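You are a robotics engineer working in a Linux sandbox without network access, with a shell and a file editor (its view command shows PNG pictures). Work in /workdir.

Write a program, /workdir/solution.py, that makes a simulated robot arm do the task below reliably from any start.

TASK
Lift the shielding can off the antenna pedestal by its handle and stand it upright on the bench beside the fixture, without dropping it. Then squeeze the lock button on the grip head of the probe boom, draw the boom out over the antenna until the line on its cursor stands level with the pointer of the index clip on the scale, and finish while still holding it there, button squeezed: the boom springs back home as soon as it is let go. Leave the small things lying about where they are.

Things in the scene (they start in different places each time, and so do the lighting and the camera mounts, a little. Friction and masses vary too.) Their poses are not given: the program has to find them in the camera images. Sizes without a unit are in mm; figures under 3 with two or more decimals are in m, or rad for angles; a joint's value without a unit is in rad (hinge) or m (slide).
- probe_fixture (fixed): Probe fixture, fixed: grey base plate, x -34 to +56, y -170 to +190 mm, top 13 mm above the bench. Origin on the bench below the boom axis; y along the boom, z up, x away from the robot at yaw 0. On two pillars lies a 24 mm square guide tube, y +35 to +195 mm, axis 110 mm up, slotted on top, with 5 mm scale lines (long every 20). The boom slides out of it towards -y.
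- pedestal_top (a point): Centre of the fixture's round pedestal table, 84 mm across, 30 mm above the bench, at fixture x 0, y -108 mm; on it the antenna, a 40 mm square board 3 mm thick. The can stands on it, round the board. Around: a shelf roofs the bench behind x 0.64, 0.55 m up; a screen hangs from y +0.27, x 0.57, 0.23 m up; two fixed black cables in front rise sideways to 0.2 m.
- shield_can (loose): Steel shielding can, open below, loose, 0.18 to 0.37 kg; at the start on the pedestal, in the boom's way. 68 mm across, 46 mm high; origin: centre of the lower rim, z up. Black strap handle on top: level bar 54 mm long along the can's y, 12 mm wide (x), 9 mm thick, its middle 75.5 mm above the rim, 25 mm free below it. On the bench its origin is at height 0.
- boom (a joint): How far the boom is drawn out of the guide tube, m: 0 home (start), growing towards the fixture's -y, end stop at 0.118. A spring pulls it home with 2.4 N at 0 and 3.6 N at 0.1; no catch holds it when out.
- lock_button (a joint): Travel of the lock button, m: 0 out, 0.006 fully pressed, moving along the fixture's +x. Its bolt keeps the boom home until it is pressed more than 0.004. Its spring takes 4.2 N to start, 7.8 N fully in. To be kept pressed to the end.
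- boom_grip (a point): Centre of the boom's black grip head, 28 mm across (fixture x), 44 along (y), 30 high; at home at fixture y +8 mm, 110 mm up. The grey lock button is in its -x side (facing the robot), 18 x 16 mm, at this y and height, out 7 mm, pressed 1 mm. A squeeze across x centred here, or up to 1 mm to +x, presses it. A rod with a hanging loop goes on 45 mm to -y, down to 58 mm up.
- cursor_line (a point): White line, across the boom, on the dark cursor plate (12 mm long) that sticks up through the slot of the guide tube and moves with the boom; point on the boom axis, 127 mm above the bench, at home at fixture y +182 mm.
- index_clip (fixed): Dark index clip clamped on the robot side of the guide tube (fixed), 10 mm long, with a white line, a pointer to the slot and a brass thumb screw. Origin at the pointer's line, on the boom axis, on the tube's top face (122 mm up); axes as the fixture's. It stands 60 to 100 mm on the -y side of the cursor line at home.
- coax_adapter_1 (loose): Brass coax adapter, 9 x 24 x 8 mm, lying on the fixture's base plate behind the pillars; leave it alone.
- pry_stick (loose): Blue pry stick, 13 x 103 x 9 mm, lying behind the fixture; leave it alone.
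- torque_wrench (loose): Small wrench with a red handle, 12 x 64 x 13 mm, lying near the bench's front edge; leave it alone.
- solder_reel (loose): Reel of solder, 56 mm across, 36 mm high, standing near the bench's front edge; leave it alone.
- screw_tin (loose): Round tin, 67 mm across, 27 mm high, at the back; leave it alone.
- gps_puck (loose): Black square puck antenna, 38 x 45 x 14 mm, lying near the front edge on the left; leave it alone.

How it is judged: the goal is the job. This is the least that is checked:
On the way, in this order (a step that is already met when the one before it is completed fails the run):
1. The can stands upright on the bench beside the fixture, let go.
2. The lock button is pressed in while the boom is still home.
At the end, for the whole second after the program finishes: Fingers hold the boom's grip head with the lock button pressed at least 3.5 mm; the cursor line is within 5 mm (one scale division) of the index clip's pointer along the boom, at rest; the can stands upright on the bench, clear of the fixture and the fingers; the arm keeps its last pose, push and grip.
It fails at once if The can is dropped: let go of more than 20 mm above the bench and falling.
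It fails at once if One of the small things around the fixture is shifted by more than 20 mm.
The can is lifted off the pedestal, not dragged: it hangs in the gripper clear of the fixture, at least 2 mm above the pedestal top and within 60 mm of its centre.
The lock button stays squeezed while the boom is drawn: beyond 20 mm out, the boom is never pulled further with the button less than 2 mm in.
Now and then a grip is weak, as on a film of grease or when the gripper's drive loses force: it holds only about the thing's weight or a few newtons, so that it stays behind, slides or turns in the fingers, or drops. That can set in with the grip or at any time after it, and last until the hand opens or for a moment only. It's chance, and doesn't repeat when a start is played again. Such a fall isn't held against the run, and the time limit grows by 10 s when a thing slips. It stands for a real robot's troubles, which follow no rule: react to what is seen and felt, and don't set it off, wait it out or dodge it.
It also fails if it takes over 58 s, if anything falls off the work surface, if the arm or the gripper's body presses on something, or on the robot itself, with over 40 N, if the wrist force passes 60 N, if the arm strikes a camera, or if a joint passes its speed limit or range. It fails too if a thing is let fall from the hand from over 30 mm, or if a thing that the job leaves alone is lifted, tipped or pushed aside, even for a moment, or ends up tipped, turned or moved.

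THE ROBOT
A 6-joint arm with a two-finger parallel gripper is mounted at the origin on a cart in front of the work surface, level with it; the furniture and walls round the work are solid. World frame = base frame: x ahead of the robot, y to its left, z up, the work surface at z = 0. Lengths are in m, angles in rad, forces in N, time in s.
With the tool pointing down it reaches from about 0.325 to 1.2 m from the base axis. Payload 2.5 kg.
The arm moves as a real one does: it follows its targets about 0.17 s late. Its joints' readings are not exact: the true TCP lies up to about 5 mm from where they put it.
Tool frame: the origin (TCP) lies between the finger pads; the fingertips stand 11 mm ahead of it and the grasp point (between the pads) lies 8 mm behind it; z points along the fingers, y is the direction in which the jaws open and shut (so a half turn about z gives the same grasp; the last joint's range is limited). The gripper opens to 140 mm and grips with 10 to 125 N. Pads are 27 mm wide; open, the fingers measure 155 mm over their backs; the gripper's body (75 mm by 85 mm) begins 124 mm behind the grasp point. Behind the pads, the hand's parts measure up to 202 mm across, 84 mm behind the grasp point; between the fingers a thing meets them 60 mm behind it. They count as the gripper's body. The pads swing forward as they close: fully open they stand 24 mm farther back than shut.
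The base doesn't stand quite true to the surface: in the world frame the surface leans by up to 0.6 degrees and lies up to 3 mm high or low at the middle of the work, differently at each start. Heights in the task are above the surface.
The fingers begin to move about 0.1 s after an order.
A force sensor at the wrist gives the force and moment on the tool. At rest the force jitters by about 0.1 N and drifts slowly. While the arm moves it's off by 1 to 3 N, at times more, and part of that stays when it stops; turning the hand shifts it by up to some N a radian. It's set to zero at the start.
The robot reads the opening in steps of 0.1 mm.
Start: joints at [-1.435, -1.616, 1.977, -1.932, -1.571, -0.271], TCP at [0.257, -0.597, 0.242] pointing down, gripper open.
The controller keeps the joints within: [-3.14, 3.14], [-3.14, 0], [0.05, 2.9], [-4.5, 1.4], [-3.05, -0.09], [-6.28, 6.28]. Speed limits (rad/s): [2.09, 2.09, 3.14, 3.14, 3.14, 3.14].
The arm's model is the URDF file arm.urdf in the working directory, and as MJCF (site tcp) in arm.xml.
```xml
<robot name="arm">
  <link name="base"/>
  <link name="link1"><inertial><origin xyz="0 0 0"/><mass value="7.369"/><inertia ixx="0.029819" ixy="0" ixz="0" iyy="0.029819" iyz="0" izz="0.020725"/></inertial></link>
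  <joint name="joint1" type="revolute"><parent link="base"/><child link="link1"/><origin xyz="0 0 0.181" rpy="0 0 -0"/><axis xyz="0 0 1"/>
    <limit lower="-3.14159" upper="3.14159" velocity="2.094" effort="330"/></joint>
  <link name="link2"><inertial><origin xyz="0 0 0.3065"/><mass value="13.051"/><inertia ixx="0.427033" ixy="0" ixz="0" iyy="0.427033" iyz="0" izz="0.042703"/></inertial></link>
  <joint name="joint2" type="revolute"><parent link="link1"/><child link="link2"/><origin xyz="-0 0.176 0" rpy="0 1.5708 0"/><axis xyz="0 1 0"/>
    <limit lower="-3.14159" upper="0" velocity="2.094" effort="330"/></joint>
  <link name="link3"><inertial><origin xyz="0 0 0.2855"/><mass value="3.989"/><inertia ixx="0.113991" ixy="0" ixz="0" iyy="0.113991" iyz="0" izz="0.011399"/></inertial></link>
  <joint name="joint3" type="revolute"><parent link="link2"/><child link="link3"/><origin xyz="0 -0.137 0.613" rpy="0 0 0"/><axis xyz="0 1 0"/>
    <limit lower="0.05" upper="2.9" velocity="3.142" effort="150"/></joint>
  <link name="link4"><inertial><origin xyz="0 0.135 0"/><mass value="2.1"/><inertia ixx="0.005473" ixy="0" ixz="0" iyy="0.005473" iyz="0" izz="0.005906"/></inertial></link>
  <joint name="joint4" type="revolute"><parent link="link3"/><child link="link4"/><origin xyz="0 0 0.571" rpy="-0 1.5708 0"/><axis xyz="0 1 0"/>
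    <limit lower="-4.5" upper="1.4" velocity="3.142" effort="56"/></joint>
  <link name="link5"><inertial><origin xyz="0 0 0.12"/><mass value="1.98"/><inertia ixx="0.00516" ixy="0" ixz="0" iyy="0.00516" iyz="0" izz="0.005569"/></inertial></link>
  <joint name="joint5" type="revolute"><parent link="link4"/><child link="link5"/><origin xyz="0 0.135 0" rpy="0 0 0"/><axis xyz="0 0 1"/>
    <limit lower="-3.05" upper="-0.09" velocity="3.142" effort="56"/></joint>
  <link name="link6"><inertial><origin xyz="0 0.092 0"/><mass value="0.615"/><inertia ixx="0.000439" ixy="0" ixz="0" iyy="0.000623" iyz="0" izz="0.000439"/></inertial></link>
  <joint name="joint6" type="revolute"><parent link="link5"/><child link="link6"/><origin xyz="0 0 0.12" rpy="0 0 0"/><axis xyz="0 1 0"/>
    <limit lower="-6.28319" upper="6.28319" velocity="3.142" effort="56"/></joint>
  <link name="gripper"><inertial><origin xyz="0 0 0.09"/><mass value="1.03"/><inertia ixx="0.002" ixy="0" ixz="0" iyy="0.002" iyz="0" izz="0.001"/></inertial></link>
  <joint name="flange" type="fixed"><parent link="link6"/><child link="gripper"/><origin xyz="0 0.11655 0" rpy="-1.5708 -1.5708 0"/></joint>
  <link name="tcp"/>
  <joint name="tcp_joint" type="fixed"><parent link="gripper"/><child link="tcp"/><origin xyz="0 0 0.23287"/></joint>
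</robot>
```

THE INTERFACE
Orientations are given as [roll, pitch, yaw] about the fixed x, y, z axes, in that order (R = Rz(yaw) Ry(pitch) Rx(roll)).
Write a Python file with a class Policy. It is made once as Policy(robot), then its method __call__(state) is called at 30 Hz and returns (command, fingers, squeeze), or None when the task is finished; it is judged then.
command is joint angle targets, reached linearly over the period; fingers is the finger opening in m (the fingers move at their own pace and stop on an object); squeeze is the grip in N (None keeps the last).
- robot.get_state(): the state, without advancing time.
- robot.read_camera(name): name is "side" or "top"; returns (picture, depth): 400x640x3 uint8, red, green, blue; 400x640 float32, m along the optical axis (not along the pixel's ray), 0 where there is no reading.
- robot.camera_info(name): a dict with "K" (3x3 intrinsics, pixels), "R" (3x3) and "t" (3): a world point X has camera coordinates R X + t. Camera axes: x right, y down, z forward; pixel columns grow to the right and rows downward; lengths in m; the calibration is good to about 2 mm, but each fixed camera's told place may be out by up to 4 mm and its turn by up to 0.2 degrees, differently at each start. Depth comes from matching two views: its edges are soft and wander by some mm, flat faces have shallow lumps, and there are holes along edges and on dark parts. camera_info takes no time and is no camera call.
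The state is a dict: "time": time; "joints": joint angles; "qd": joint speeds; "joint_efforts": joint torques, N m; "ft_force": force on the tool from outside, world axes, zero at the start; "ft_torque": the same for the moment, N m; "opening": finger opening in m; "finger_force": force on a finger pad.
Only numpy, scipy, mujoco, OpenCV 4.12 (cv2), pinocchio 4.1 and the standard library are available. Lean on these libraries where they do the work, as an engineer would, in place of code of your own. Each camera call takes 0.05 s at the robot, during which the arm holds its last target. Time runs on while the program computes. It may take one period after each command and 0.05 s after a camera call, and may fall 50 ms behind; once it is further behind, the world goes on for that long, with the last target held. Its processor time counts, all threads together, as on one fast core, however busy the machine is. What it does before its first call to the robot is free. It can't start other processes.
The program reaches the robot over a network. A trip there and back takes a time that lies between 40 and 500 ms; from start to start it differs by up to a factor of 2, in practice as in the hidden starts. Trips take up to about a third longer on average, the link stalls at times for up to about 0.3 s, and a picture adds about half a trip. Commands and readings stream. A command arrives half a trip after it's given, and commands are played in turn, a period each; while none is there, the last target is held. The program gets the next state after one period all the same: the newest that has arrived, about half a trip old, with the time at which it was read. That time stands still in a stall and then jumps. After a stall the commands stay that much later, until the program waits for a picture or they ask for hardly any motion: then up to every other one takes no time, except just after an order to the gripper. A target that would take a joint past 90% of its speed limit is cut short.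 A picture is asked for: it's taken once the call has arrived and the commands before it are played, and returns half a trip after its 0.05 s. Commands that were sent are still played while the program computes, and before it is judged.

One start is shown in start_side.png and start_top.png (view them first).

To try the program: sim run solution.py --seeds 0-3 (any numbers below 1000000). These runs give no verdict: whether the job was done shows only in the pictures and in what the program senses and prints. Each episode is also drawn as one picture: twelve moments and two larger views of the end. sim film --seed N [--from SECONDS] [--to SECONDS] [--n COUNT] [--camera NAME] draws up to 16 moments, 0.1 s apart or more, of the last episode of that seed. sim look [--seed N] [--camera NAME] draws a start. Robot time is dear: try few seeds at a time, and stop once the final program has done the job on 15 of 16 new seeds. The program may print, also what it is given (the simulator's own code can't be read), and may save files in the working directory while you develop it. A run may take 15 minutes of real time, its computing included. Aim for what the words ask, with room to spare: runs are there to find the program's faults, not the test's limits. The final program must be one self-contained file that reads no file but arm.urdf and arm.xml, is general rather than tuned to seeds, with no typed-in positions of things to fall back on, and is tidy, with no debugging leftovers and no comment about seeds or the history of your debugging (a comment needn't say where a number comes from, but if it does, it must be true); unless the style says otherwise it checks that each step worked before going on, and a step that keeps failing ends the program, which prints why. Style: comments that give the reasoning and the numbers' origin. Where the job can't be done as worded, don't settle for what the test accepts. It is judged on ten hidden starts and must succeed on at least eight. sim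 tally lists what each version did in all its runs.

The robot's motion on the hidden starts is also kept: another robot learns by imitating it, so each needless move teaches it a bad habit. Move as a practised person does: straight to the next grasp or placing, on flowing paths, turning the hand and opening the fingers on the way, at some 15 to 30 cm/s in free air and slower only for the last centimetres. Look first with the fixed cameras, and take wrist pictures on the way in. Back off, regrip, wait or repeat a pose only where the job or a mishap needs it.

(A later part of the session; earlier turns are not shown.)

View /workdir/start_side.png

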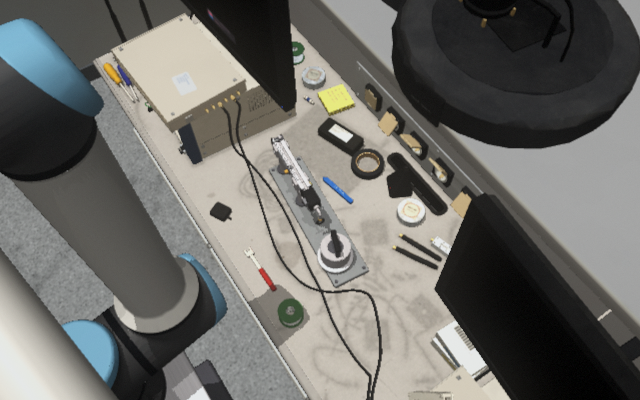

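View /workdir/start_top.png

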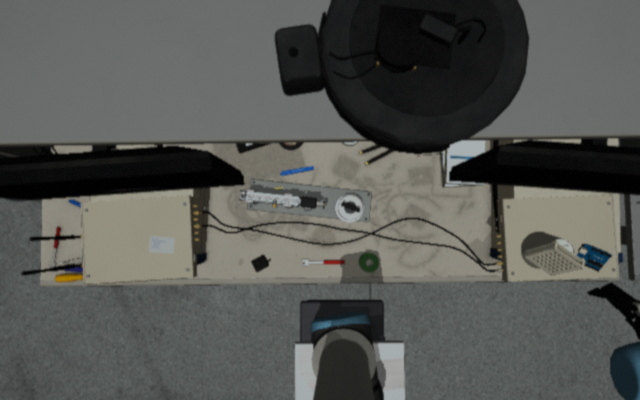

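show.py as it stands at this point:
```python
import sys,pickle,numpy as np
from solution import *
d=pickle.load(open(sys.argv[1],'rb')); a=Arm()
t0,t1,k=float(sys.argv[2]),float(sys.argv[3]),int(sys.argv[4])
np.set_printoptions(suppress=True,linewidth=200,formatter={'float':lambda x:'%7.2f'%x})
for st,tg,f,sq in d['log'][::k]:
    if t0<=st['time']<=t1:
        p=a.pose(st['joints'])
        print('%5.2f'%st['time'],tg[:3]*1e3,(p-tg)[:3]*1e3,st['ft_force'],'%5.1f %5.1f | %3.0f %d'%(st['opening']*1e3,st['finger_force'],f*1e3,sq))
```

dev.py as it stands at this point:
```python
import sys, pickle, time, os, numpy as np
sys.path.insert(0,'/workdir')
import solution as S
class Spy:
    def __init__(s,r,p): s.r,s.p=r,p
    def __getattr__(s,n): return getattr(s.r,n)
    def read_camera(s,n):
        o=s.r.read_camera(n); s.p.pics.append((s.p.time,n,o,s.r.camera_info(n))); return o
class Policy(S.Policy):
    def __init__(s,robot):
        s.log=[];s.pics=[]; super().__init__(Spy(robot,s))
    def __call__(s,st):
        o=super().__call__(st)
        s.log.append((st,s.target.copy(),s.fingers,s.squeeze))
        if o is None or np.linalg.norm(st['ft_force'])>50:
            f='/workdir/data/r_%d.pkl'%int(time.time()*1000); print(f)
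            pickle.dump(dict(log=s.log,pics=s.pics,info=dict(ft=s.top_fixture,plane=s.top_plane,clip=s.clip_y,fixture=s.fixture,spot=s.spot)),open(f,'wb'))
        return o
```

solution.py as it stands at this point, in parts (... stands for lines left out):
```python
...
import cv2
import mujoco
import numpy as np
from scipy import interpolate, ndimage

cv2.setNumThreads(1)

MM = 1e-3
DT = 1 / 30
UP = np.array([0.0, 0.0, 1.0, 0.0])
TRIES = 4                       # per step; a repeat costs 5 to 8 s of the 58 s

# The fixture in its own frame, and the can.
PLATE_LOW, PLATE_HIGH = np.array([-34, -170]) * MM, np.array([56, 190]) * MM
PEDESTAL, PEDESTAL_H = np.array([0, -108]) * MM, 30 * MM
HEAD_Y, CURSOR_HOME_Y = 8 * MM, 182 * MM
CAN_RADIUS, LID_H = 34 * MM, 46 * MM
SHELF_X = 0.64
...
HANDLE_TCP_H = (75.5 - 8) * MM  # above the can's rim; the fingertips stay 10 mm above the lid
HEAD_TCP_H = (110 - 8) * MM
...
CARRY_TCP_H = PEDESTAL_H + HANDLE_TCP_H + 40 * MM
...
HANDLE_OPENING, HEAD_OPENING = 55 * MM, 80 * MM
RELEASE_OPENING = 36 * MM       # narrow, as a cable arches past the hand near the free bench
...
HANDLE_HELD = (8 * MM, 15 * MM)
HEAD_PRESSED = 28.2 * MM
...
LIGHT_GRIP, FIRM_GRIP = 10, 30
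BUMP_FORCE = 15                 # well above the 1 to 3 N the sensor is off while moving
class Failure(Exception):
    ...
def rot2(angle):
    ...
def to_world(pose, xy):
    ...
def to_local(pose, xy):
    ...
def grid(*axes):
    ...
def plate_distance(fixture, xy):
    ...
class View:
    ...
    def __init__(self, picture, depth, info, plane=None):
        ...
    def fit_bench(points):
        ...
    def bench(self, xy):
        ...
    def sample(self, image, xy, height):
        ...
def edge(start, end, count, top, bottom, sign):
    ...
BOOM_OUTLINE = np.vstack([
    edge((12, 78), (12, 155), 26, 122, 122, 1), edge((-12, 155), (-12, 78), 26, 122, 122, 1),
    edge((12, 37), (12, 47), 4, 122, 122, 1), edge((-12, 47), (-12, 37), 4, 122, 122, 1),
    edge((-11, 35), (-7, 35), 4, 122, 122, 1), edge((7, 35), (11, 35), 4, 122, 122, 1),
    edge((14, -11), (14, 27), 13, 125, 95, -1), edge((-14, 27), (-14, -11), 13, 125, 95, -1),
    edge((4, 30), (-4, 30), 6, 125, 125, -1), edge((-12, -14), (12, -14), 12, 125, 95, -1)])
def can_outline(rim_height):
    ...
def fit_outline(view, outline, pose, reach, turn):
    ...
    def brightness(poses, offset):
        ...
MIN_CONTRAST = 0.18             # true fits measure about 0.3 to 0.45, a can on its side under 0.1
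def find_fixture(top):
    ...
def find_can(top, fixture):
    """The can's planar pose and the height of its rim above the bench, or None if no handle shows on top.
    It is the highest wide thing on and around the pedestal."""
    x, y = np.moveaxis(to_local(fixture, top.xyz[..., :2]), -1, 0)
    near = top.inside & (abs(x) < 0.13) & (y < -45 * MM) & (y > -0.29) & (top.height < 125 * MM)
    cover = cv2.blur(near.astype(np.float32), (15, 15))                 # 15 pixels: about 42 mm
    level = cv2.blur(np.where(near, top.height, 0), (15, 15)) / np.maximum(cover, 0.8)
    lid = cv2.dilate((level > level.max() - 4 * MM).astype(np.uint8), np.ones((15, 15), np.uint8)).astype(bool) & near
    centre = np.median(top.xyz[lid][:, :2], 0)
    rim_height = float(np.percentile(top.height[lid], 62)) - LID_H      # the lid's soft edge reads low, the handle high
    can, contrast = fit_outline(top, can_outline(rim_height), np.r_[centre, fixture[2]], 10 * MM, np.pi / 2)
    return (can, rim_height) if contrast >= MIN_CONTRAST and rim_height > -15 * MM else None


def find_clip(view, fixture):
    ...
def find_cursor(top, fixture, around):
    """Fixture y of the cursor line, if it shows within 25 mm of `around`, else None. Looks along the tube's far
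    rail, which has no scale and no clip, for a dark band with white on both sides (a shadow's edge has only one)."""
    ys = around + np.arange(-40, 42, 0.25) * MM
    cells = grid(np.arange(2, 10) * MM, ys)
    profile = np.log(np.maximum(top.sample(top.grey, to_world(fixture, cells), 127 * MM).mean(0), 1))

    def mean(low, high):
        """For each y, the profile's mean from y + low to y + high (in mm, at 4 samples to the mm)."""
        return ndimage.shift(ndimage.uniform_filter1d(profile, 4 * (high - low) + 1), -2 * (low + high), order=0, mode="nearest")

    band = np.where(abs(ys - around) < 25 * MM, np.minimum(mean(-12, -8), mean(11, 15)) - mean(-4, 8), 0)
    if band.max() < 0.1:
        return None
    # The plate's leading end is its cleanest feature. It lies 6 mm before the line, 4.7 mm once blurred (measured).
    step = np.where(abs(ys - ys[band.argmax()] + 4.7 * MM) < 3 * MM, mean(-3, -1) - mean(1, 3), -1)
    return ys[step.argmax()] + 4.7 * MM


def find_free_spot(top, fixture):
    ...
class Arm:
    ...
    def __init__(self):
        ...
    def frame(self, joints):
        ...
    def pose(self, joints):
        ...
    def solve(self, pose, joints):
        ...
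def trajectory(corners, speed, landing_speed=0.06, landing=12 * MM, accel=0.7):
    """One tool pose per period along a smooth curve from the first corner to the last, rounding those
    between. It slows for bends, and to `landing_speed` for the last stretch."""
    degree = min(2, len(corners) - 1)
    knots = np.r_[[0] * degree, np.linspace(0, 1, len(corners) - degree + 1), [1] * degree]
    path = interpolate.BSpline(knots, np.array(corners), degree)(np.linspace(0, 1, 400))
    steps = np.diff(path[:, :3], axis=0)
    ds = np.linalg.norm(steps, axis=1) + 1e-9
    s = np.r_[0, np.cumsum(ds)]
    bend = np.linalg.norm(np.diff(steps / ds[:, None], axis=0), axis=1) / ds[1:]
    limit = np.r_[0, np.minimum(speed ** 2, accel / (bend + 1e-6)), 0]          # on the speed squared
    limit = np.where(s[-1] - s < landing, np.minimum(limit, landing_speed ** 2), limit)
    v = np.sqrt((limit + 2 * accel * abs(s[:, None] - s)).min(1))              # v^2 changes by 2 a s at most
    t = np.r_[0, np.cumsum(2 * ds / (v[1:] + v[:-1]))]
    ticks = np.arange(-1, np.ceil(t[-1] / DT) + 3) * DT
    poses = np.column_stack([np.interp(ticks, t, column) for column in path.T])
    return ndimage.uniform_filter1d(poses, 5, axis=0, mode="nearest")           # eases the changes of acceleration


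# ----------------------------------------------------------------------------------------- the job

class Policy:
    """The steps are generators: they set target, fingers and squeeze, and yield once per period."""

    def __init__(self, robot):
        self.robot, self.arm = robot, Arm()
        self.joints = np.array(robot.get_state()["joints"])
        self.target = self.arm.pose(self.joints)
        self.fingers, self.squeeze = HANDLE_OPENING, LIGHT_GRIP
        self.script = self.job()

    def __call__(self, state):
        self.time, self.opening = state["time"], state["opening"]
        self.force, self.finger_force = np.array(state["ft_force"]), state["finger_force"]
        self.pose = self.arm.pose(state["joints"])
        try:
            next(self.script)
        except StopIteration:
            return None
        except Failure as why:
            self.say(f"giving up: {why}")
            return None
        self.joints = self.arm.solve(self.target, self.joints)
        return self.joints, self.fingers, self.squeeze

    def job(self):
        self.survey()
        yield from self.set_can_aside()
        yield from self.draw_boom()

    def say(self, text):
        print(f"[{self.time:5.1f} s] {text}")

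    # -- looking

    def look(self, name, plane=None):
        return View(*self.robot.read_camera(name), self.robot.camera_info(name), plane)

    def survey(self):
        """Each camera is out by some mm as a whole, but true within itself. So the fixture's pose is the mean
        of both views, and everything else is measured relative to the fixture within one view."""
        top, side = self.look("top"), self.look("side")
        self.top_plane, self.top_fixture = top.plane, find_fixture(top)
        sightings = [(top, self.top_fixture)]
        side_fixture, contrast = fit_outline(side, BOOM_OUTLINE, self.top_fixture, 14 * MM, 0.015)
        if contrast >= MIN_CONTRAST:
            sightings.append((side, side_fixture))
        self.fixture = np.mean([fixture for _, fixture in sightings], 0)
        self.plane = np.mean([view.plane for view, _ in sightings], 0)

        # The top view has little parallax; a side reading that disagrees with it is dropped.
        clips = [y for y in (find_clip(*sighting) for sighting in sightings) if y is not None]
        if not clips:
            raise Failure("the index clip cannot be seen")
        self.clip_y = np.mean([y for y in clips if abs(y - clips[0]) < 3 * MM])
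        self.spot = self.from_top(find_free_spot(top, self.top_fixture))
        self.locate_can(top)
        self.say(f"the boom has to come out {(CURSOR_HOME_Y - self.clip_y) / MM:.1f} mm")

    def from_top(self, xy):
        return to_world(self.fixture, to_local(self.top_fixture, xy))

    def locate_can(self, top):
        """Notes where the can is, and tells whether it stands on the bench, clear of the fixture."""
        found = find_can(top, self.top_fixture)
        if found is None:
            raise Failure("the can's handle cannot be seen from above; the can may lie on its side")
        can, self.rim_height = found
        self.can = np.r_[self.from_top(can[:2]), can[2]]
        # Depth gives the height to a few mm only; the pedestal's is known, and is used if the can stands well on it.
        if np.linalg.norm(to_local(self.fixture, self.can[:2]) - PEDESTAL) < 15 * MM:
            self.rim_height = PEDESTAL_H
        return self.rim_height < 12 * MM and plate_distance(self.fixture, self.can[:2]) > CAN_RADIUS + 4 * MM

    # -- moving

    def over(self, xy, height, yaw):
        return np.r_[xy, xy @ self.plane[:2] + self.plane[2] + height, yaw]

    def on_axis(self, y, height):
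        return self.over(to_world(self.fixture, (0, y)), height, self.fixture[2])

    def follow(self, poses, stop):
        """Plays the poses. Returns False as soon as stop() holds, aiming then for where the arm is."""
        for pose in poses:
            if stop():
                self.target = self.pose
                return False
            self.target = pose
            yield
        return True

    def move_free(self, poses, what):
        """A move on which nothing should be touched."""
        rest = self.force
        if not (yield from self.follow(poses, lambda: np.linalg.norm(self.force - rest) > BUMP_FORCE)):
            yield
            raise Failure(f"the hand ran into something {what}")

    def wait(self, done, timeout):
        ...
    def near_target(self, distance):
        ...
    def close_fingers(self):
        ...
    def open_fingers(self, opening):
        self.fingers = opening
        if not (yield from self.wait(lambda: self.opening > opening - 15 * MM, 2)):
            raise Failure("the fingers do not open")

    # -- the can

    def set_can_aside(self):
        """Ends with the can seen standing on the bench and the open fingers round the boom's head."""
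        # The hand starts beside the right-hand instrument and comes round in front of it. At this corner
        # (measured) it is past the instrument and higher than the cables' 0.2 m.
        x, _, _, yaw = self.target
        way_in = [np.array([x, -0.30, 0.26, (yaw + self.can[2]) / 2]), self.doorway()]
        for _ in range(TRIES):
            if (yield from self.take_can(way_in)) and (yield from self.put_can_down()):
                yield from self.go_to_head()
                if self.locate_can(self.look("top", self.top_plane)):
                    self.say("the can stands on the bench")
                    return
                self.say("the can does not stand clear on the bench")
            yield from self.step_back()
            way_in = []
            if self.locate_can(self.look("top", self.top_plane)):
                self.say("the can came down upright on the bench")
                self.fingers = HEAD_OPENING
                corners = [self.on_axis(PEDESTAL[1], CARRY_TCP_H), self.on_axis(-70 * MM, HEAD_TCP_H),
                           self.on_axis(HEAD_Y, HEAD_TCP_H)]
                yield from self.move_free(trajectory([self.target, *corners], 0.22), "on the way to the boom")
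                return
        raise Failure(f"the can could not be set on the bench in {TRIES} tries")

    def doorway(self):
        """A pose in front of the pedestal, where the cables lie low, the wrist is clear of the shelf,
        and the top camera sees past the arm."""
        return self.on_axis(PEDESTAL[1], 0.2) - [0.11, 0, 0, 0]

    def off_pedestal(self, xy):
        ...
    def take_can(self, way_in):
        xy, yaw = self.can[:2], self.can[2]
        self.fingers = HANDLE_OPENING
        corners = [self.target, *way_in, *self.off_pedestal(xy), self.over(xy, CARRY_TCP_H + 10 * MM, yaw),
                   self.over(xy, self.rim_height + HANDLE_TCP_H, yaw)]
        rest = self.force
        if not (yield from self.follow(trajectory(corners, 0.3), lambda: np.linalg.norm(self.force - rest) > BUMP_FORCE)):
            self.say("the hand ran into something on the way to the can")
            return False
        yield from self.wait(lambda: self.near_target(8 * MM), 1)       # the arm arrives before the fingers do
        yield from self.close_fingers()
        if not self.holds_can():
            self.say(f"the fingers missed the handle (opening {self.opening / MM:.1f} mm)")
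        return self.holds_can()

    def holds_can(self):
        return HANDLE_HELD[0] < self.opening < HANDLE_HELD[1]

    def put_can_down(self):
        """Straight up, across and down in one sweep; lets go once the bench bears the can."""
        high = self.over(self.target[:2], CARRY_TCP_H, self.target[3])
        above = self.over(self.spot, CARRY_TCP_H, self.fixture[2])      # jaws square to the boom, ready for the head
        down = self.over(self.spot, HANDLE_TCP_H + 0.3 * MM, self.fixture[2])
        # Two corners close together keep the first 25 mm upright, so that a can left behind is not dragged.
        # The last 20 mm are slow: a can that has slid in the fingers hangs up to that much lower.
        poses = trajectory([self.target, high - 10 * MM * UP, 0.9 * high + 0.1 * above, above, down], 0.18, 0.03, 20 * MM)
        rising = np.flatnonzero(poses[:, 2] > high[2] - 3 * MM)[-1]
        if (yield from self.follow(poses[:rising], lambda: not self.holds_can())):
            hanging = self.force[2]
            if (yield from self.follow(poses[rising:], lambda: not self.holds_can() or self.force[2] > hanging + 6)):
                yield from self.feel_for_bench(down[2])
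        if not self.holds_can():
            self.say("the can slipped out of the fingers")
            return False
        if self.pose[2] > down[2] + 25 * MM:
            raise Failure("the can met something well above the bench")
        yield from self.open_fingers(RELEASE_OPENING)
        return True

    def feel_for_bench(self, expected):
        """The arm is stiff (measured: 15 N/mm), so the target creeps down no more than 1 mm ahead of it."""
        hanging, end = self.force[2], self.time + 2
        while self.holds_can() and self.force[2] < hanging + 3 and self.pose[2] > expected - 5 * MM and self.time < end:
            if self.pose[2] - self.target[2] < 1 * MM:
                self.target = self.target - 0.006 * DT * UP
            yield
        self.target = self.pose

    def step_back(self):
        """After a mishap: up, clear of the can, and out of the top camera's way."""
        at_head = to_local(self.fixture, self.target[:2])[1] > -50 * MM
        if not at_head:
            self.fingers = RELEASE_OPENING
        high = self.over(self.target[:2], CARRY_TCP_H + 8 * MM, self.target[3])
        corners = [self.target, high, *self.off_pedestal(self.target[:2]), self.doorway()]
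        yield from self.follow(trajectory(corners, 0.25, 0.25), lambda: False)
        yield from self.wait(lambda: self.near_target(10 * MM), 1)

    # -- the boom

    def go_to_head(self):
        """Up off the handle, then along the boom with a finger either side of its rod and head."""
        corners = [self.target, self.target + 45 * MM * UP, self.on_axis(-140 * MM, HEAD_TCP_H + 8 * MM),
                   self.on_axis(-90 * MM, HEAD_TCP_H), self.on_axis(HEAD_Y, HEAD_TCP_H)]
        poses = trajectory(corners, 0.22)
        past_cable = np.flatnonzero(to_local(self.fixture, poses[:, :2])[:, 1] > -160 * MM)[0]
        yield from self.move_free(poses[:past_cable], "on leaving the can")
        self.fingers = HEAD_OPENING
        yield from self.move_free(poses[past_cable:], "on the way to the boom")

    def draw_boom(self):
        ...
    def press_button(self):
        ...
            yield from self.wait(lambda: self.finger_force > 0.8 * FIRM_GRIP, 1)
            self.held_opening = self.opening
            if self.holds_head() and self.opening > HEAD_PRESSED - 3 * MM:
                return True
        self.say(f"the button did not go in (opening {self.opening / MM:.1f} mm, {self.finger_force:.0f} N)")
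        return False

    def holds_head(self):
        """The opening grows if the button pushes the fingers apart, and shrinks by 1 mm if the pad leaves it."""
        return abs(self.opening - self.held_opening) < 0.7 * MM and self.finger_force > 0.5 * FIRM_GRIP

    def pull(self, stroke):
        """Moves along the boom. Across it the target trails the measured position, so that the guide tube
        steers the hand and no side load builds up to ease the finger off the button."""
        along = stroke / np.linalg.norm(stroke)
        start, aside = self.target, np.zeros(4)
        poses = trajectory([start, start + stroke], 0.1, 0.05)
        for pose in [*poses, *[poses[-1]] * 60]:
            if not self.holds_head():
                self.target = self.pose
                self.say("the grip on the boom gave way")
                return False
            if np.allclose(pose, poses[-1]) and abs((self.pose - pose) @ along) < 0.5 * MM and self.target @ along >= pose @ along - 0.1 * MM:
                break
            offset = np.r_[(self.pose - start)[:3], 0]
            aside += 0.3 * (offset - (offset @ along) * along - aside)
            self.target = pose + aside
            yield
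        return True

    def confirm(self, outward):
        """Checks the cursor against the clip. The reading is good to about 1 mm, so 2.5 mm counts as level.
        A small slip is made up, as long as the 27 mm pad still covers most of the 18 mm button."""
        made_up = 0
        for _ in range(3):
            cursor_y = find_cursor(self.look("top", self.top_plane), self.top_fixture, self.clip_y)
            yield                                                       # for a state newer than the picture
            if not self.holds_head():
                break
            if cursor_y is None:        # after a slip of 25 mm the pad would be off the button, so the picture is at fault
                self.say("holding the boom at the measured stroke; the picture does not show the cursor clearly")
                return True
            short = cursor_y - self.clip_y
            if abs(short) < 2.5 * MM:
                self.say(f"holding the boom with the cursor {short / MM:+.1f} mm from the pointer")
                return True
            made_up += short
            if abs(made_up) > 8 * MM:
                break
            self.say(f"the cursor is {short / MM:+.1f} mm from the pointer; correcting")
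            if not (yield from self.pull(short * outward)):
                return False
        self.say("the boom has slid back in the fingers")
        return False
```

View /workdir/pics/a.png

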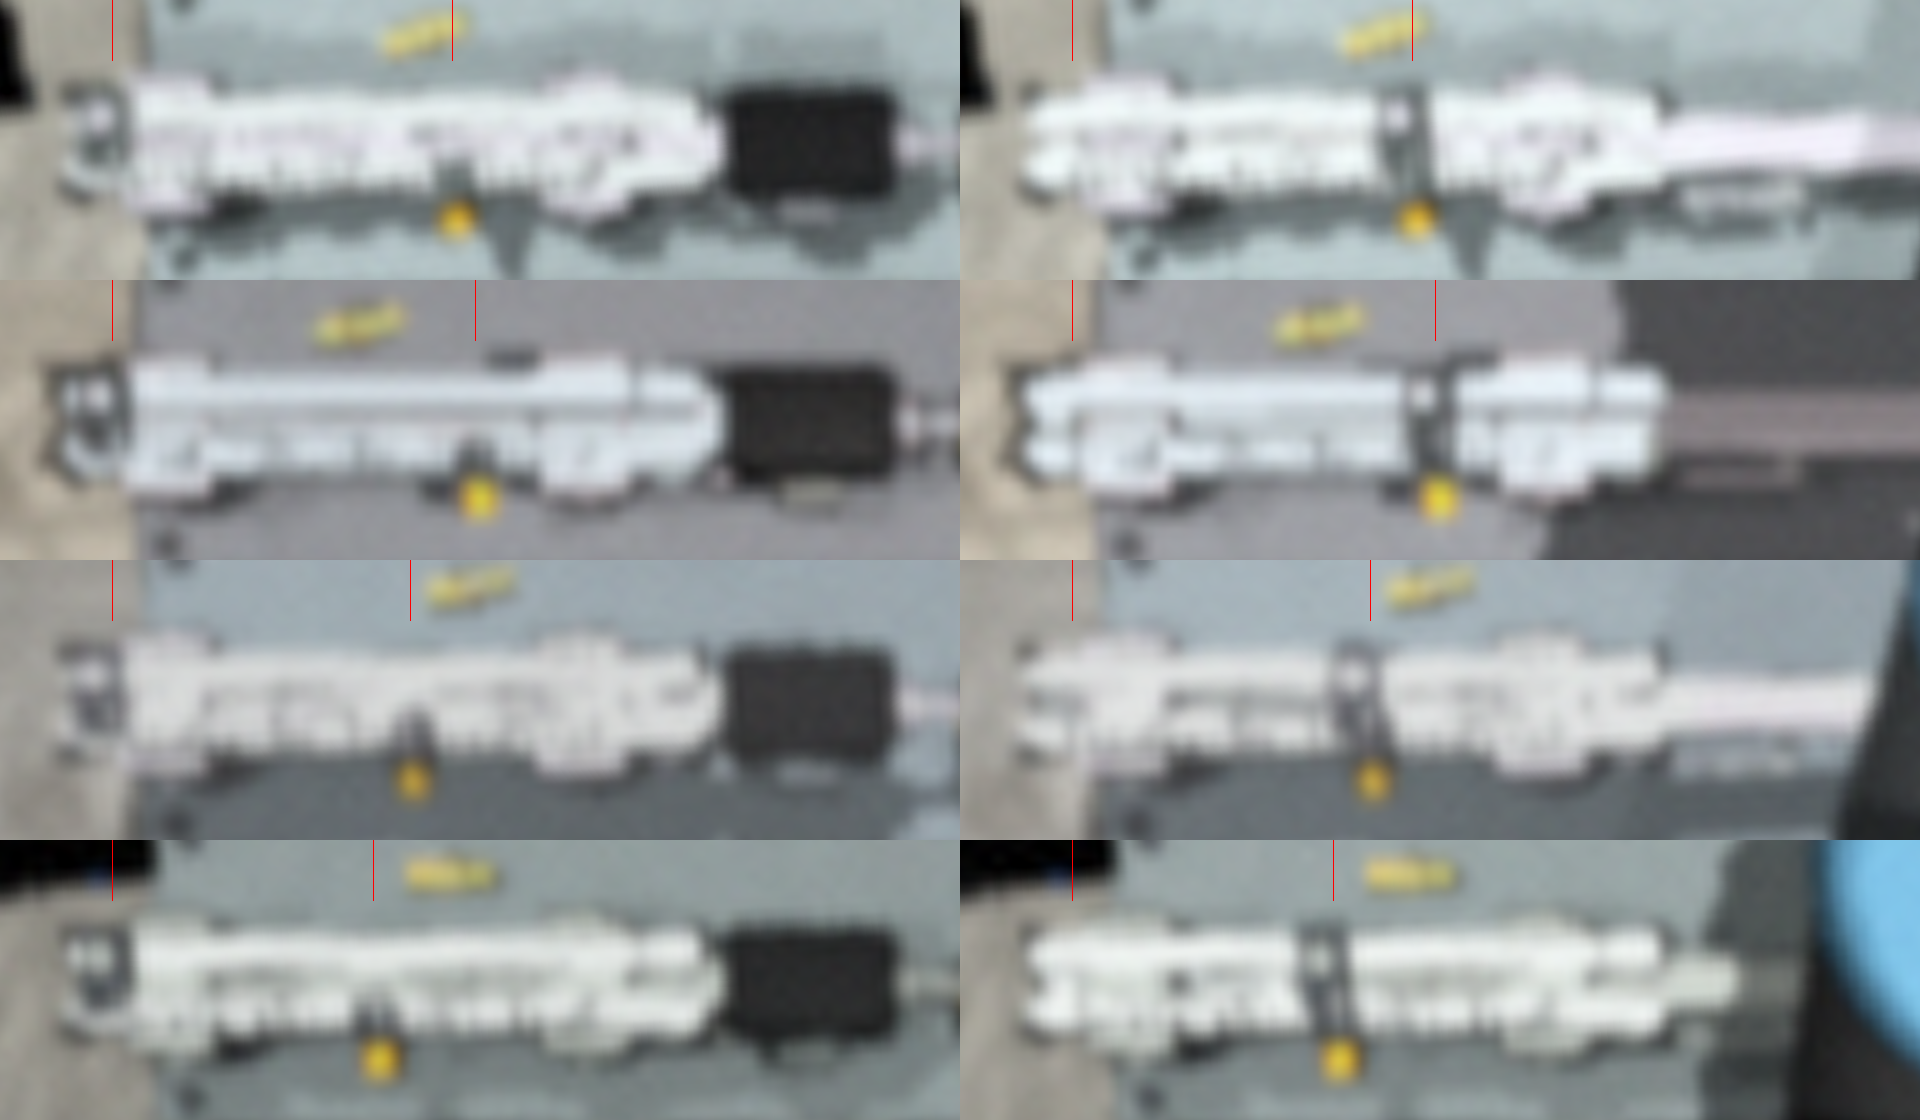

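```bash
cd /workdir; python show.py data/r_1799223424548.pkl 4.0 5.6 1; cat > drop.py <<'E'
import mujoco, numpy as np
def model(mu,mass):
    g=''
    for i in range(16):
        a=2*np.pi*i/16
        g+=f'<geom type="box" size="0.001 0.0067 0.023" pos="{.033*np.cos(a)} {.033*np.sin(a)} .023" euler="0 0 {a}" mass="{mass*.65/16}"/>'
    g+=f'<geom type="cylinder" size=".034 .001" pos="0 0 .045" mass="{mass*.27}"/><geom type="box" size=".006 .027 .0045" pos="0 0 .0755" mass="{mass*.04}"/>'
    for s in(-1,1): g+=f'<geom type="box" size=".006 .002 .0125" pos="0 {s*.025} .0585" mass="{mass*.02}"/>'
    return mujoco.MjModel.from_xml_string(f'''<mujoco><compiler angle="radian"/><option timestep="0.001" cone="elliptic"/><default><geom friction="{mu}" solref="0.006 1"/></default><worldbody>
<geom type="plane" size="1 1 1"/><geom type="box" size=".045 .18 .0065" pos=".011 .118 .0065"/><geom type="cylinder" size=".042 .004" pos="0 0 .026"/><geom type="cylinder" size=".02 .013" pos="0 0 .013"/><geom type="box" size=".02 .02 .0015" pos="0 0 .0315"/>
<body><freejoint/>{g}</body></worldbody></mujoco>''')
rng=np.random.default_rng(0)
Ms=[model(mu,.27) for mu in(.4,.7,1.)]
for h in (.008,.018,.04):
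  for v in (.1,.2,.3):
    row=[]
    for s in range(0,125,10):
        T=[]
        for m in Ms:
          for k in range(2):
            d=mujoco.MjData(m); u=np.array([.35,-.94]); d.qpos[:3]=[*(u*(s+rng.uniform(-5,5))*1e-3),.03+h]; d.qvel[:3]=[*(u*v),0]
            for _ in range(900): mujoco.mj_step(m,d)
            T.append(np.degrees(np.arccos(np.clip(d.xmat[1][8],-1,1))))
        T=np.array(T); row.append('%d/%2.0f'%((T>55).sum(),T[T<=55].max() if (T<=55).any() else 0))
    print(h,v,' '.join(row))
E
python drop.py
```

```text
 4.03 [ 561.58  -41.63  103.64] [  -0.67   -0.00    5.47] [   0.33   -0.48   -0.26]  55.0   0.0 |   0 10
 4.05 [ 561.58  -41.63  103.64] [  -0.54    0.01    4.30] [   0.33   -0.27   -0.49]  55.0   0.0 |   0 10
 4.08 [ 561.58  -41.63  103.64] [  -0.42    0.03    3.04] [   0.04   -0.38   -0.28]  55.0   0.0 |   0 10
 4.12 [ 561.58  -41.63  103.64] [  -0.31    0.02    1.91] [   0.14   -0.44   -0.65]  55.0   0.0 |   0 10
 4.16 [ 561.58  -41.63  103.64] [  -0.25    0.04    1.28] [   0.44   -0.21   -0.20]  55.0   0.0 |   0 10
 4.18 [ 561.58  -41.63  103.64] [  -0.21    0.04    0.94] [   0.34   -0.32   -0.16]  55.0   0.0 |   0 10
 4.22 [ 561.58  -41.63  103.64] [  -0.15    0.03    0.64] [   0.34   -0.42    0.04]  55.0   0.0 |   0 10
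 4.26 [ 561.58  -41.63  103.64] [  -0.10    0.02    0.39] [   0.17   -0.42   -0.01]  52.7   0.0 |   0 10
 4.28 [ 561.58  -41.63  103.64] [  -0.08    0.01    0.29] [   0.41   -0.12   -0.25]  47.2   0.0 |   0 10
 4.32 [ 561.58  -41.63  103.64] [  -0.05    0.01    0.19] [   0.31   -0.55    0.08]  38.9   0.0 |   0 10
 4.36 [ 561.58  -41.63  103.64] [  -0.03    0.01    0.12] [   0.31   -0.08    0.21]  28.5   0.0 |   0 10
 4.39 [ 561.58  -41.63  103.64] [  -0.03    0.00    0.07] [   0.06   -0.13    0.08]  20.2   0.0 |   0 10
 4.42 [ 561.58  -41.63  103.64] [  -0.06    0.03    0.04] [  -1.42    0.51    1.36]  11.9   1.7 |   0 10
 4.45 [ 561.58  -41.63  103.64] [   0.06   -0.02    0.11] [  -1.00   -0.03   -2.46]  11.2  14.5 |   0 10
 4.49 [ 561.58  -41.63  103.64] [  -0.03    0.02    0.01] [   0.56   -0.32   -0.50]  11.2  14.7 |   0 10
 4.53 [ 561.58  -41.63  103.64] [  -0.01    0.01    0.01] [   0.08   -0.33    0.52]  11.2  14.7 |   0 10
 4.55 [ 561.58  -41.63  103.72] [  -0.01    0.02   -0.09] [  -0.06   -0.28    0.49]  11.2  14.8 |   0 10
 4.59 [ 561.58  -41.63  104.04] [  -0.02    0.02   -0.40] [   0.03   -0.24    0.50]  11.2  14.8 |   0 10
 4.62 [ 561.58  -41.63  104.74] [  -0.01    0.02   -1.09] [  -0.09   -0.24    0.64]  11.2  14.8 |   0 10
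 4.66 [ 561.59  -41.65  105.98] [  -0.01    0.03   -2.33] [  -0.33    0.07    0.40]  11.2  14.8 |   0 10
 4.69 [ 561.60  -41.68  107.92] [  -0.04    0.07   -4.28] [  -0.02   -0.05    0.63]  11.2  14.8 |   0 10
 4.72 [ 561.64  -41.76  110.64] [  -0.08    0.16   -7.01] [  -0.11   -0.10    0.47]  11.2  14.8 |   0 10
 4.76 [ 561.71  -41.93  114.13] [  -0.15    0.32  -10.49] [  -0.06   -0.01    0.67]  11.2  14.8 |   0 10
 4.78 [ 561.84  -42.24  118.25] [  -0.27    0.63  -14.60] [  -0.01   -0.29    0.49]  11.2  14.8 |   0 10
 4.83 [ 562.04  -42.73  122.66] [  -0.51    1.13  -18.99] [   0.53   -0.18   -1.15]  11.2  14.6 |   0 10
 4.86 [ 562.34  -43.43  127.04] [  -0.85    1.85  -23.29] [   0.49   -0.55   -1.46]  11.2  14.6 |   0 10
 4.88 [ 562.73  -44.37  131.04] [  -1.31    2.80  -27.12] [   0.42   -0.21   -1.71]  11.2  14.5 |   0 10
 4.92 [ 563.21  -45.50  134.30] [  -1.82    3.92  -29.74] [   0.62   -0.40   -1.96]  11.2  14.3 |   0 10
 4.96 [ 563.80  -46.89  136.73] [  -2.43    5.30  -31.22] [   0.60   -0.23   -2.11]  11.2  14.0 |   0 10
 4.99 [ 564.55  -48.67  138.47] [  -3.20    7.03  -31.53] [   0.65   -0.40   -2.26]  11.2  13.6 |   0 10
 5.03 [ 565.50  -50.93  139.67] [  -4.15    9.21  -30.76] [   0.32    0.04   -1.81]  11.2  13.0 |   0 10
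 5.06 [ 566.70  -53.79  140.52] [  -5.35   11.97  -29.10] [   0.44   -0.09   -3.49]  11.2  12.7 |   0 10
 5.08 [ 568.21  -57.37  141.19] [  -6.82   15.38  -27.56] [   0.28   -0.21   -3.84]  11.2  12.7 |   0 10
 5.12 [ 570.02  -61.65  141.75] [  -8.41   19.23  -23.94] [   0.73   -0.43   -3.92]  11.2  12.7 |   0 10
 5.16 [ 572.04  -66.46  142.20] [ -10.13   23.48  -20.77] [   0.35    0.07   -2.96]  11.2  12.7 |   0 10
 5.19 [ 574.23  -71.65  142.57] [ -11.93   27.95  -17.60] [  -0.01    0.12   -2.57]  11.2  12.7 |   0 10
 5.22 [ 576.52  -77.08  142.85] [ -13.74   32.43  -14.58] [  -0.41   -0.00   -2.32]  11.2  12.7 |   0 10
 5.26 [ 578.85  -82.60  143.05] [ -15.50   36.76  -11.86] [   0.05    0.44   -2.51]  11.2  12.7 |   0 10
 5.28 [ 581.18  -88.13  143.18] [ -17.35   41.20  -10.13] [  -0.03    0.57   -2.13]  11.2  12.7 |   0 10
 5.33 [ 583.51  -93.66  143.27] [ -18.70   44.45   -7.63] [  -0.12    0.41   -2.58]  11.2  12.7 |   0 10
 5.35 [ 585.84  -99.19  143.31] [ -20.31   48.26   -6.43] [   0.15    0.66   -2.61]  11.2  12.7 |   0 10
 5.39 [ 588.17 -104.71  143.25] [ -21.18   50.29   -4.69] [   0.02    0.55   -2.54]  11.2  12.7 |   0 10
 5.42 [ 590.49 -110.23  143.00] [ -22.45   53.31   -3.65] [  -0.11    0.32   -2.72]  11.2  12.7 |   0 10
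 5.46 [ 592.81 -115.72  142.49] [ -22.73   54.02   -2.03] [   0.09    0.39   -2.11]  11.2  12.7 |   0 10
 5.49 [ 595.10 -121.15  141.58] [ -23.21   55.13   -0.54] [   0.46   -0.05   -2.12]  11.2  12.7 |   0 10
 5.53 [ 597.34 -126.47  140.17] [ -23.46   55.79    1.44] [   0.14    0.58   -1.74]  11.2  12.7 |   0 10
 5.56 [ 599.51 -131.61  138.20] [ -23.53   56.02    3.85] [   0.25   -0.47   -1.86]  11.2  12.7 |   0 10
 5.59 [ 601.57 -136.49  135.64] [ -23.40   55.77    6.75] [   0.40    0.15   -1.88]  11.2  12.7 |   0 10
0.008 0.1 0/ 3 4/ 4 6/ 0 6/ 0 6/ 0 6/ 0 6/ 0 1/28 0/15 0/13 0/ 0 0/ 0 0/ 0
0.008 0.2 0/ 5 5/ 4 6/ 0 6/ 0 6/ 0 6/ 0 5/27 0/15 0/13 0/ 0 0/ 0 0/ 0 0/ 0
0.008 0.3 1/ 5 6/ 0 6/ 0 6/ 0 6/ 0 6/ 0 4/14 0/14 0/12 0/ 0 0/ 0 0/ 0 0/ 0
0.018 0.1 0/ 3 6/ 0 6/ 0 6/ 0 6/ 0 6/ 0 6/ 0 0/15 0/14 0/13 0/ 0 0/ 0 0/ 0
0.018 0.2 1/ 5 6/ 0 6/ 0 6/ 0 6/ 0 6/ 0 4/14 0/15 0/13 0/ 0 0/ 0 0/ 0 0/ 0
0.018 0.3 6/ 0 6/ 0 6/ 0 6/ 0 6/ 0 6/ 0 0/15 1/13 0/ 0 0/ 0 0/ 0 0/ 0 0/ 0
0.04 0.1 0/ 5 6/ 0 6/ 0 4/23 6/ 0 6/ 0 6/ 0 2/14 0/14 0/12 0/ 0 0/ 0 0/ 0
0.04 0.2 6/ 0 6/ 0 6/ 0 6/ 0 6/ 0 6/ 0 5/15 4/13 0/11 0/ 0 0/ 0 0/ 0 0/ 0
0.04 0.3 6/ 0 6/ 0 6/ 0 6/ 0 6/ 0 6/ 0 5/12 0/ 0 0/ 0 0/ 0 0/ 0 0/ 0 0/ 0
```

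```bash
cd /workdir; python - <<'E'
s=open('solution.py').read()
def rep(a,b):
    global s
    assert s.count(a)==1,a
    s=s.replace(a,b)
def between(a,b,new):
    global s
    i=s.index(a); j=s.index(b,i); s=s[:i]+new+s[j:]
rep("TRIES = 4                       # per step; a repeat costs 5 to 8 s of the 58 s","TRIES = 6                       # per step; a repeat after a slip takes about 4 s, and the slip adds 10 s to the limit")
rep("top.height[lid], 62)","top.height[lid], 58)")
rep("# The plate's leading end is its cleanest feature. It lies 6 mm before the line, 4.7 mm once blurred (measured).",
    "# The plate's leading end is its cleanest feature. It shows 4.7 mm before the line (measured with the boom home).")
rep('''        self.locate_can(top)
''','''        self.locate_can(top)
''')
between("    def locate_can","    # -- moving",'''    def locate_can(self, top):
        """Notes where the can is (None if it is not seen) and the height its rim stands at."""
        can, self.rim_height = find_can(top, self.top_fixture)
        self.can = None if can is None else np.r_[self.from_top(can[:2]), can[2]]
        # Depth gives the height to a few mm only; the pedestal's is known, and is used if the can stands well on it.
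        if can is not None and np.linalg.norm(to_local(self.top_fixture, can[:2]) - PEDESTAL) < 15 * MM:
            self.rim_height = PEDESTAL_H

    def can_seen_on_bench(self):
        self.locate_can(self.look("top", self.top_plane))
        return (self.can is not None and self.rim_height < 12 * MM
                and plate_distance(self.fixture, self.can[:2]) > CAN_RADIUS + 4 * MM)

''')
rep('''    """The can's planar pose and the height of its rim above the bench, or None if no handle shows on top.''','''    """The can's planar pose (None if no handle shows on top) and the height of its rim above the bench.''')
rep("    return (can, rim_height) if contrast >= MIN_CONTRAST and rim_height > -15 * MM else None","    return (can if contrast >= MIN_CONTRAST and rim_height > -15 * MM else None), rim_height")
between("    def follow","    def wait",'''    def follow(self, poses, stop=lambda: False):
        """Plays the poses. Returns False as soon as stop() holds, and then goes no further down."""
        for pose in poses:
            if stop():
                self.target = self.target + max(self.pose[2] - self.target[2], 0) * UP
                return False
            self.target = pose
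            yield
        return True

    def move_free(self, poses):
        """A move on which nothing should be touched. If something is, it stops where the arm is and returns False."""
        rest = self.force
        if (yield from self.follow(poses, lambda: np.linalg.norm(self.force - rest) > BUMP_FORCE)):
            return True
        self.target = self.pose
        self.say("the hand ran into something")
        yield
        return False

''')
between("    def set_can_aside","    def doorway",'''    def set_can_aside(self):
        """Ends with the can seen standing on the bench and the open fingers round the boom's head."""
        # The hand starts beside the right-hand instrument and comes round in front of it. At this corner
        # it is past the instrument (measured: it ends at y -0.37) and higher than the cables' 0.2 m.
        x, _, _, yaw = self.target
        way_in = [np.array([x, -0.30, 0.26, (yaw + self.fixture[2]) / 2]), self.doorway()]
        for _ in range(TRIES):
            if self.can is None:
                raise Failure("the can's handle cannot be seen from above; the can may be lying on its side")
            if (yield from self.take_can(way_in)) and (yield from self.put_can_down()):
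                yield from self.go_to_head([self.target + 45 * MM * UP, self.on_axis(-140 * MM, HEAD_TCP_H + 8 * MM)])
                # The hand has to stop at the head anyway, and there it is out of the top camera's way.
                if self.can_seen_on_bench():
                    self.say("the can stands on the bench")
                    return
                self.say("the can is not seen standing clear on the bench")
            yield from self.step_back()
            way_in = []
            if self.can_seen_on_bench():
                self.say("the can stands on the bench after all")
                yield from self.go_to_head([self.on_axis(-120 * MM, CARRY_TCP_H)])
                return
        raise Failure(f"the can could not be set on the bench in {TRIES} tries")

''')
rep('''        rest = self.force
        if not (yield from self.follow(trajectory(corners, 0.3), lambda: np.linalg.norm(self.force - rest) > BUMP_FORCE)):
            self.say("the hand ran into something on the way to the can")
            return False
''','''        if not (yield from self.move_free(trajectory(corners, 0.3))):
            return False
''')
between("    def put_can_down","    def step_back",'''    def put_can_down(self):
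        """Straight up, across and down in one sweep; lets go once the bench bears the can."""
        high = self.over(self.target[:2], CARRY_TCP_H, self.target[3])
        above = self.over(self.spot, CARRY_TCP_H, self.fixture[2])      # jaws square to the boom, ready for the head
        down = self.over(self.spot, HANDLE_TCP_H + 0.3 * MM, self.fixture[2])
        # Corners close together keep the first 25 mm upright, so that a can left behind is not dragged.
        # The last 20 mm are slow: a can that has slid in the fingers hangs up to that much lower.
        poses = trajectory([self.target, high - 10 * MM * UP, 0.9 * high + 0.1 * above, above, down], 0.22, 0.03, 20 * MM)
        carry, descent, landing = np.split(poses, [np.flatnonzero(poses[:, 2] > z)[-1]
                                                   for z in (high[2] - 5 * MM, down[2] + 20 * MM)])
        grip = self.finger_force
        yield from self.follow(carry, lambda: not self.holds_can())
        hanging = self.force[2]

        def interrupted():
            return not self.holds_can() or self.force[2] > hanging + 6

        # The finger force falls as the bar slides towards the fingertips (measured: 2 N in 6 mm, against
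        # 0.6 N from the lift alone). The bench is then felt for from the top of the slow stretch.
        if (yield from self.follow(descent, interrupted)):
            if self.finger_force < grip - 1.2 or (yield from self.follow(landing, interrupted)):
                yield from self.feel_for_bench(down[2], interrupted)
        if not self.holds_can():
            self.say("the can slipped out of the fingers")
            return False
        if self.pose[2] > down[2] + 28 * MM:
            raise Failure("the can met something well above the bench")
        yield from self.open_fingers(RELEASE_OPENING)
        return True

    def feel_for_bench(self, expected, interrupted):
        """The arm is stiff (measured: 15 N/mm), so the target creeps down no more than 1.5 mm ahead of it.
        At that pace the sensor is steady enough to notice 3 N. A weak grip passes on less than that; but 4 mm
        below the expected height the can is on the bench whatever is felt."""
        yield from self.wait(lambda: self.near_target(4 * MM) or interrupted(), 2)
        hanging = self.force[2]
        while not interrupted() and self.force[2] < hanging + 3 and self.pose[2] > expected - 4 * MM:
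            self.target = self.target - np.clip(self.target[2] - self.pose[2] + 1.5 * MM, 0, 0.008 * DT) * UP
            yield
        self.target = self.pose

''')
rep("trajectory(corners, 0.25, 0.25), lambda: False)","trajectory(corners, 0.25, 0.25))")
between("    def go_to_head","    def holds_head",'''    def go_to_head(self, way):
        """By the corners in `way` onto the boom's axis, then along it with a finger either side of rod and head."""
        poses = trajectory([self.target, *way, self.on_axis(-90 * MM, HEAD_TCP_H), self.on_axis(HEAD_Y, HEAD_TCP_H)], 0.22)
        # The fingers open wide once they are over the base plate, away from the cable.
        leaving, arriving = np.split(poses, [np.argmax(to_local(self.fixture, poses[:, :2])[:, 1] > PLATE_LOW[1])])
        if (yield from self.move_free(leaving)):
            self.fingers = HEAD_OPENING
            if (yield from self.move_free(arriving)):
                return
        raise Failure("the way to the grip head is blocked")

    def draw_boom(self):
        stroke = self.on_axis(self.clip_y, 0) - self.on_axis(CURSOR_HOME_Y, 0)
        home = self.target
        for _ in range(TRIES):
            if (yield from self.press_button()):
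                home = self.target
                if (yield from self.pull(stroke)) and (yield from self.confirm(stroke / np.linalg.norm(stroke))):
                    return
            # The spring takes the boom home; the open fingers follow it for a fresh grip.
            yield from self.open_fingers(HEAD_OPENING)
            if not (yield from self.move_free(trajectory([self.target, home], 0.2))):
                raise Failure("the way back to the grip head is blocked")
        raise Failure(f"the boom could not be held at the clip in {TRIES} tries")

    def press_button(self):
        """The head cannot move sideways, so the hand has to centre on it. A finger that touches first stalls
        the gripper: the wrist force tells which one, and half the excess opening tells by how much
        (plus 0.3 mm, measured, by which that finger gives)."""
        across = np.r_[np.cos(self.fixture[2]), np.sin(self.fixture[2]), 0, 0]
        yield from self.wait(lambda: self.near_target(8 * MM), 1)
        rest = self.force

        def push():
            return (self.force - rest) @ across[:3]

        def pressed():
            return self.opening < HEAD_PRESSED + 1 * MM

        def centred():
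            return pressed() and abs(push()) < 10

        yield from self.close_fingers()
        for _ in range(3):
            if centred() or abs(push()) < 2:
                break
            shift = max(self.opening - HEAD_PRESSED, 0) / 2 + 0.3 * MM
            yield from self.follow(trajectory([self.target, self.pose + np.sign(push()) * shift * across], 0.04))
            yield from self.wait(centred, 0.4)
        # With the button at its stiffest the light grip may fall just short, so the firm grip decides.
        if self.opening < HEAD_PRESSED + 4 * MM:
            self.squeeze = FIRM_GRIP
            yield from self.wait(lambda: pressed() and self.finger_force > 0.9 * FIRM_GRIP, 0.8)
            self.held_opening = self.opening
            if pressed() and self.holds_head() and self.opening > HEAD_PRESSED - 3 * MM:
                return True
        self.say(f"the button did not go in (opening {self.opening / MM:.1f} mm, {self.finger_force:.0f} N)")
        return False

''')
between("    def pull","    def confirm",'''    def pull(self, stroke):
        """Moves along the boom. Across it the target trails the measured position, so that the guide tube
        steers the hand and no side load builds up to ease the finger off the button."""
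        along = stroke / np.linalg.norm(stroke)
        start, aside = self.target, np.zeros(4)
        poses = trajectory([start, start + stroke], 0.1, 0.05)
        for i in range(len(poses) + round(2 / DT)):                     # the arm gets 2 s to catch up
            if not self.holds_head():
                self.target = self.pose
                self.say("the grip on the boom gave way")
                return False
            if i >= len(poses) and abs((self.pose - poses[-1]) @ along) < 0.5 * MM:
                break
            offset = np.r_[(self.pose - start)[:3], 0]
            aside += 0.3 * (offset - (offset @ along) * along - aside)
            self.target = poses[min(i, len(poses) - 1)] + aside
            yield
        return True

''')
open('solution.py','w').write(s)
E
cat > inj.py <<'E'
# fault injection for development: can first set on the plate's edge; boom grip opened mid-draw; stroke 6 mm short
import sys; sys.path.insert(0,'/workdir')
import dev, solution as S, numpy as np
class Policy(dev.Policy):
    n=0;k=0
    def survey(s):
        super().survey(); s.good=s.spot; s.spot=S.to_world(s.fixture,(0.03,-0.192))
    def step_back(s):
        s.spot=s.good; yield from super().step_back()
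    def pull(s,stroke):
        s.n+=1
        if s.n==2: stroke=stroke*(1-0.006/np.linalg.norm(stroke))
        for i,_ in enumerate(g:=Wrap(super().pull(stroke))):
            if s.n==1 and i==20: s.fingers=0.036
            yield
        return g.v
class Wrap:
    def __init__(s,g): s.g=g
    def __iter__(s): s.v=yield from s.g
E
sim run inj.py --seeds 8-9 | tee out.txt
```

```text
seed 8: ran (27.82 s, 0.57 s of it while the program computed)
  peaks (forces smoothed over 0.04 s; joint_speed as a share of its limit): {'wrist_N': 18.36, 'joint_speed': 0.38}
  printed:
    [  0.0 s] the boom has to come out 84.4 mm
    [  8.5 s] the can is not seen standing clear on the bench
    [ 20.0 s] the can stands on the bench
    [ 22.0 s] the grip on the boom gave way
    [ 25.6 s] the cursor is -6.3 mm from the pointer; correcting
    [ 26.5 s] holding the boom with the cursor -0.3 mm from the pointer
    /workdir/data/r_1799223673349.pkl
seed 9: ran (24.11 s, 0.62 s of it while the program computed)
  peaks (forces smoothed over 0.04 s; joint_speed as a share of its limit): {'wrist_N': 25.2, 'joint_speed': 0.37}
  printed:
    [  0.0 s] the boom has to come out 63.6 mm
    [  8.0 s] the can is not seen standing clear on the bench
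    [ 16.4 s] the can stands on the bench
    [ 18.8 s] the grip on the boom gave way
    [ 22.0 s] the cursor is -6.8 mm from the pointer; correcting
    [ 22.8 s] holding the boom with the cursor -0.1 mm from the pointer
    /workdir/data/r_1799223671209.pkl
seed 8 drawn, picture: /workdir/pics/film_27_8.png
seed 9 drawn, picture: /workdir/pics/film_27_9.png
2 run
```

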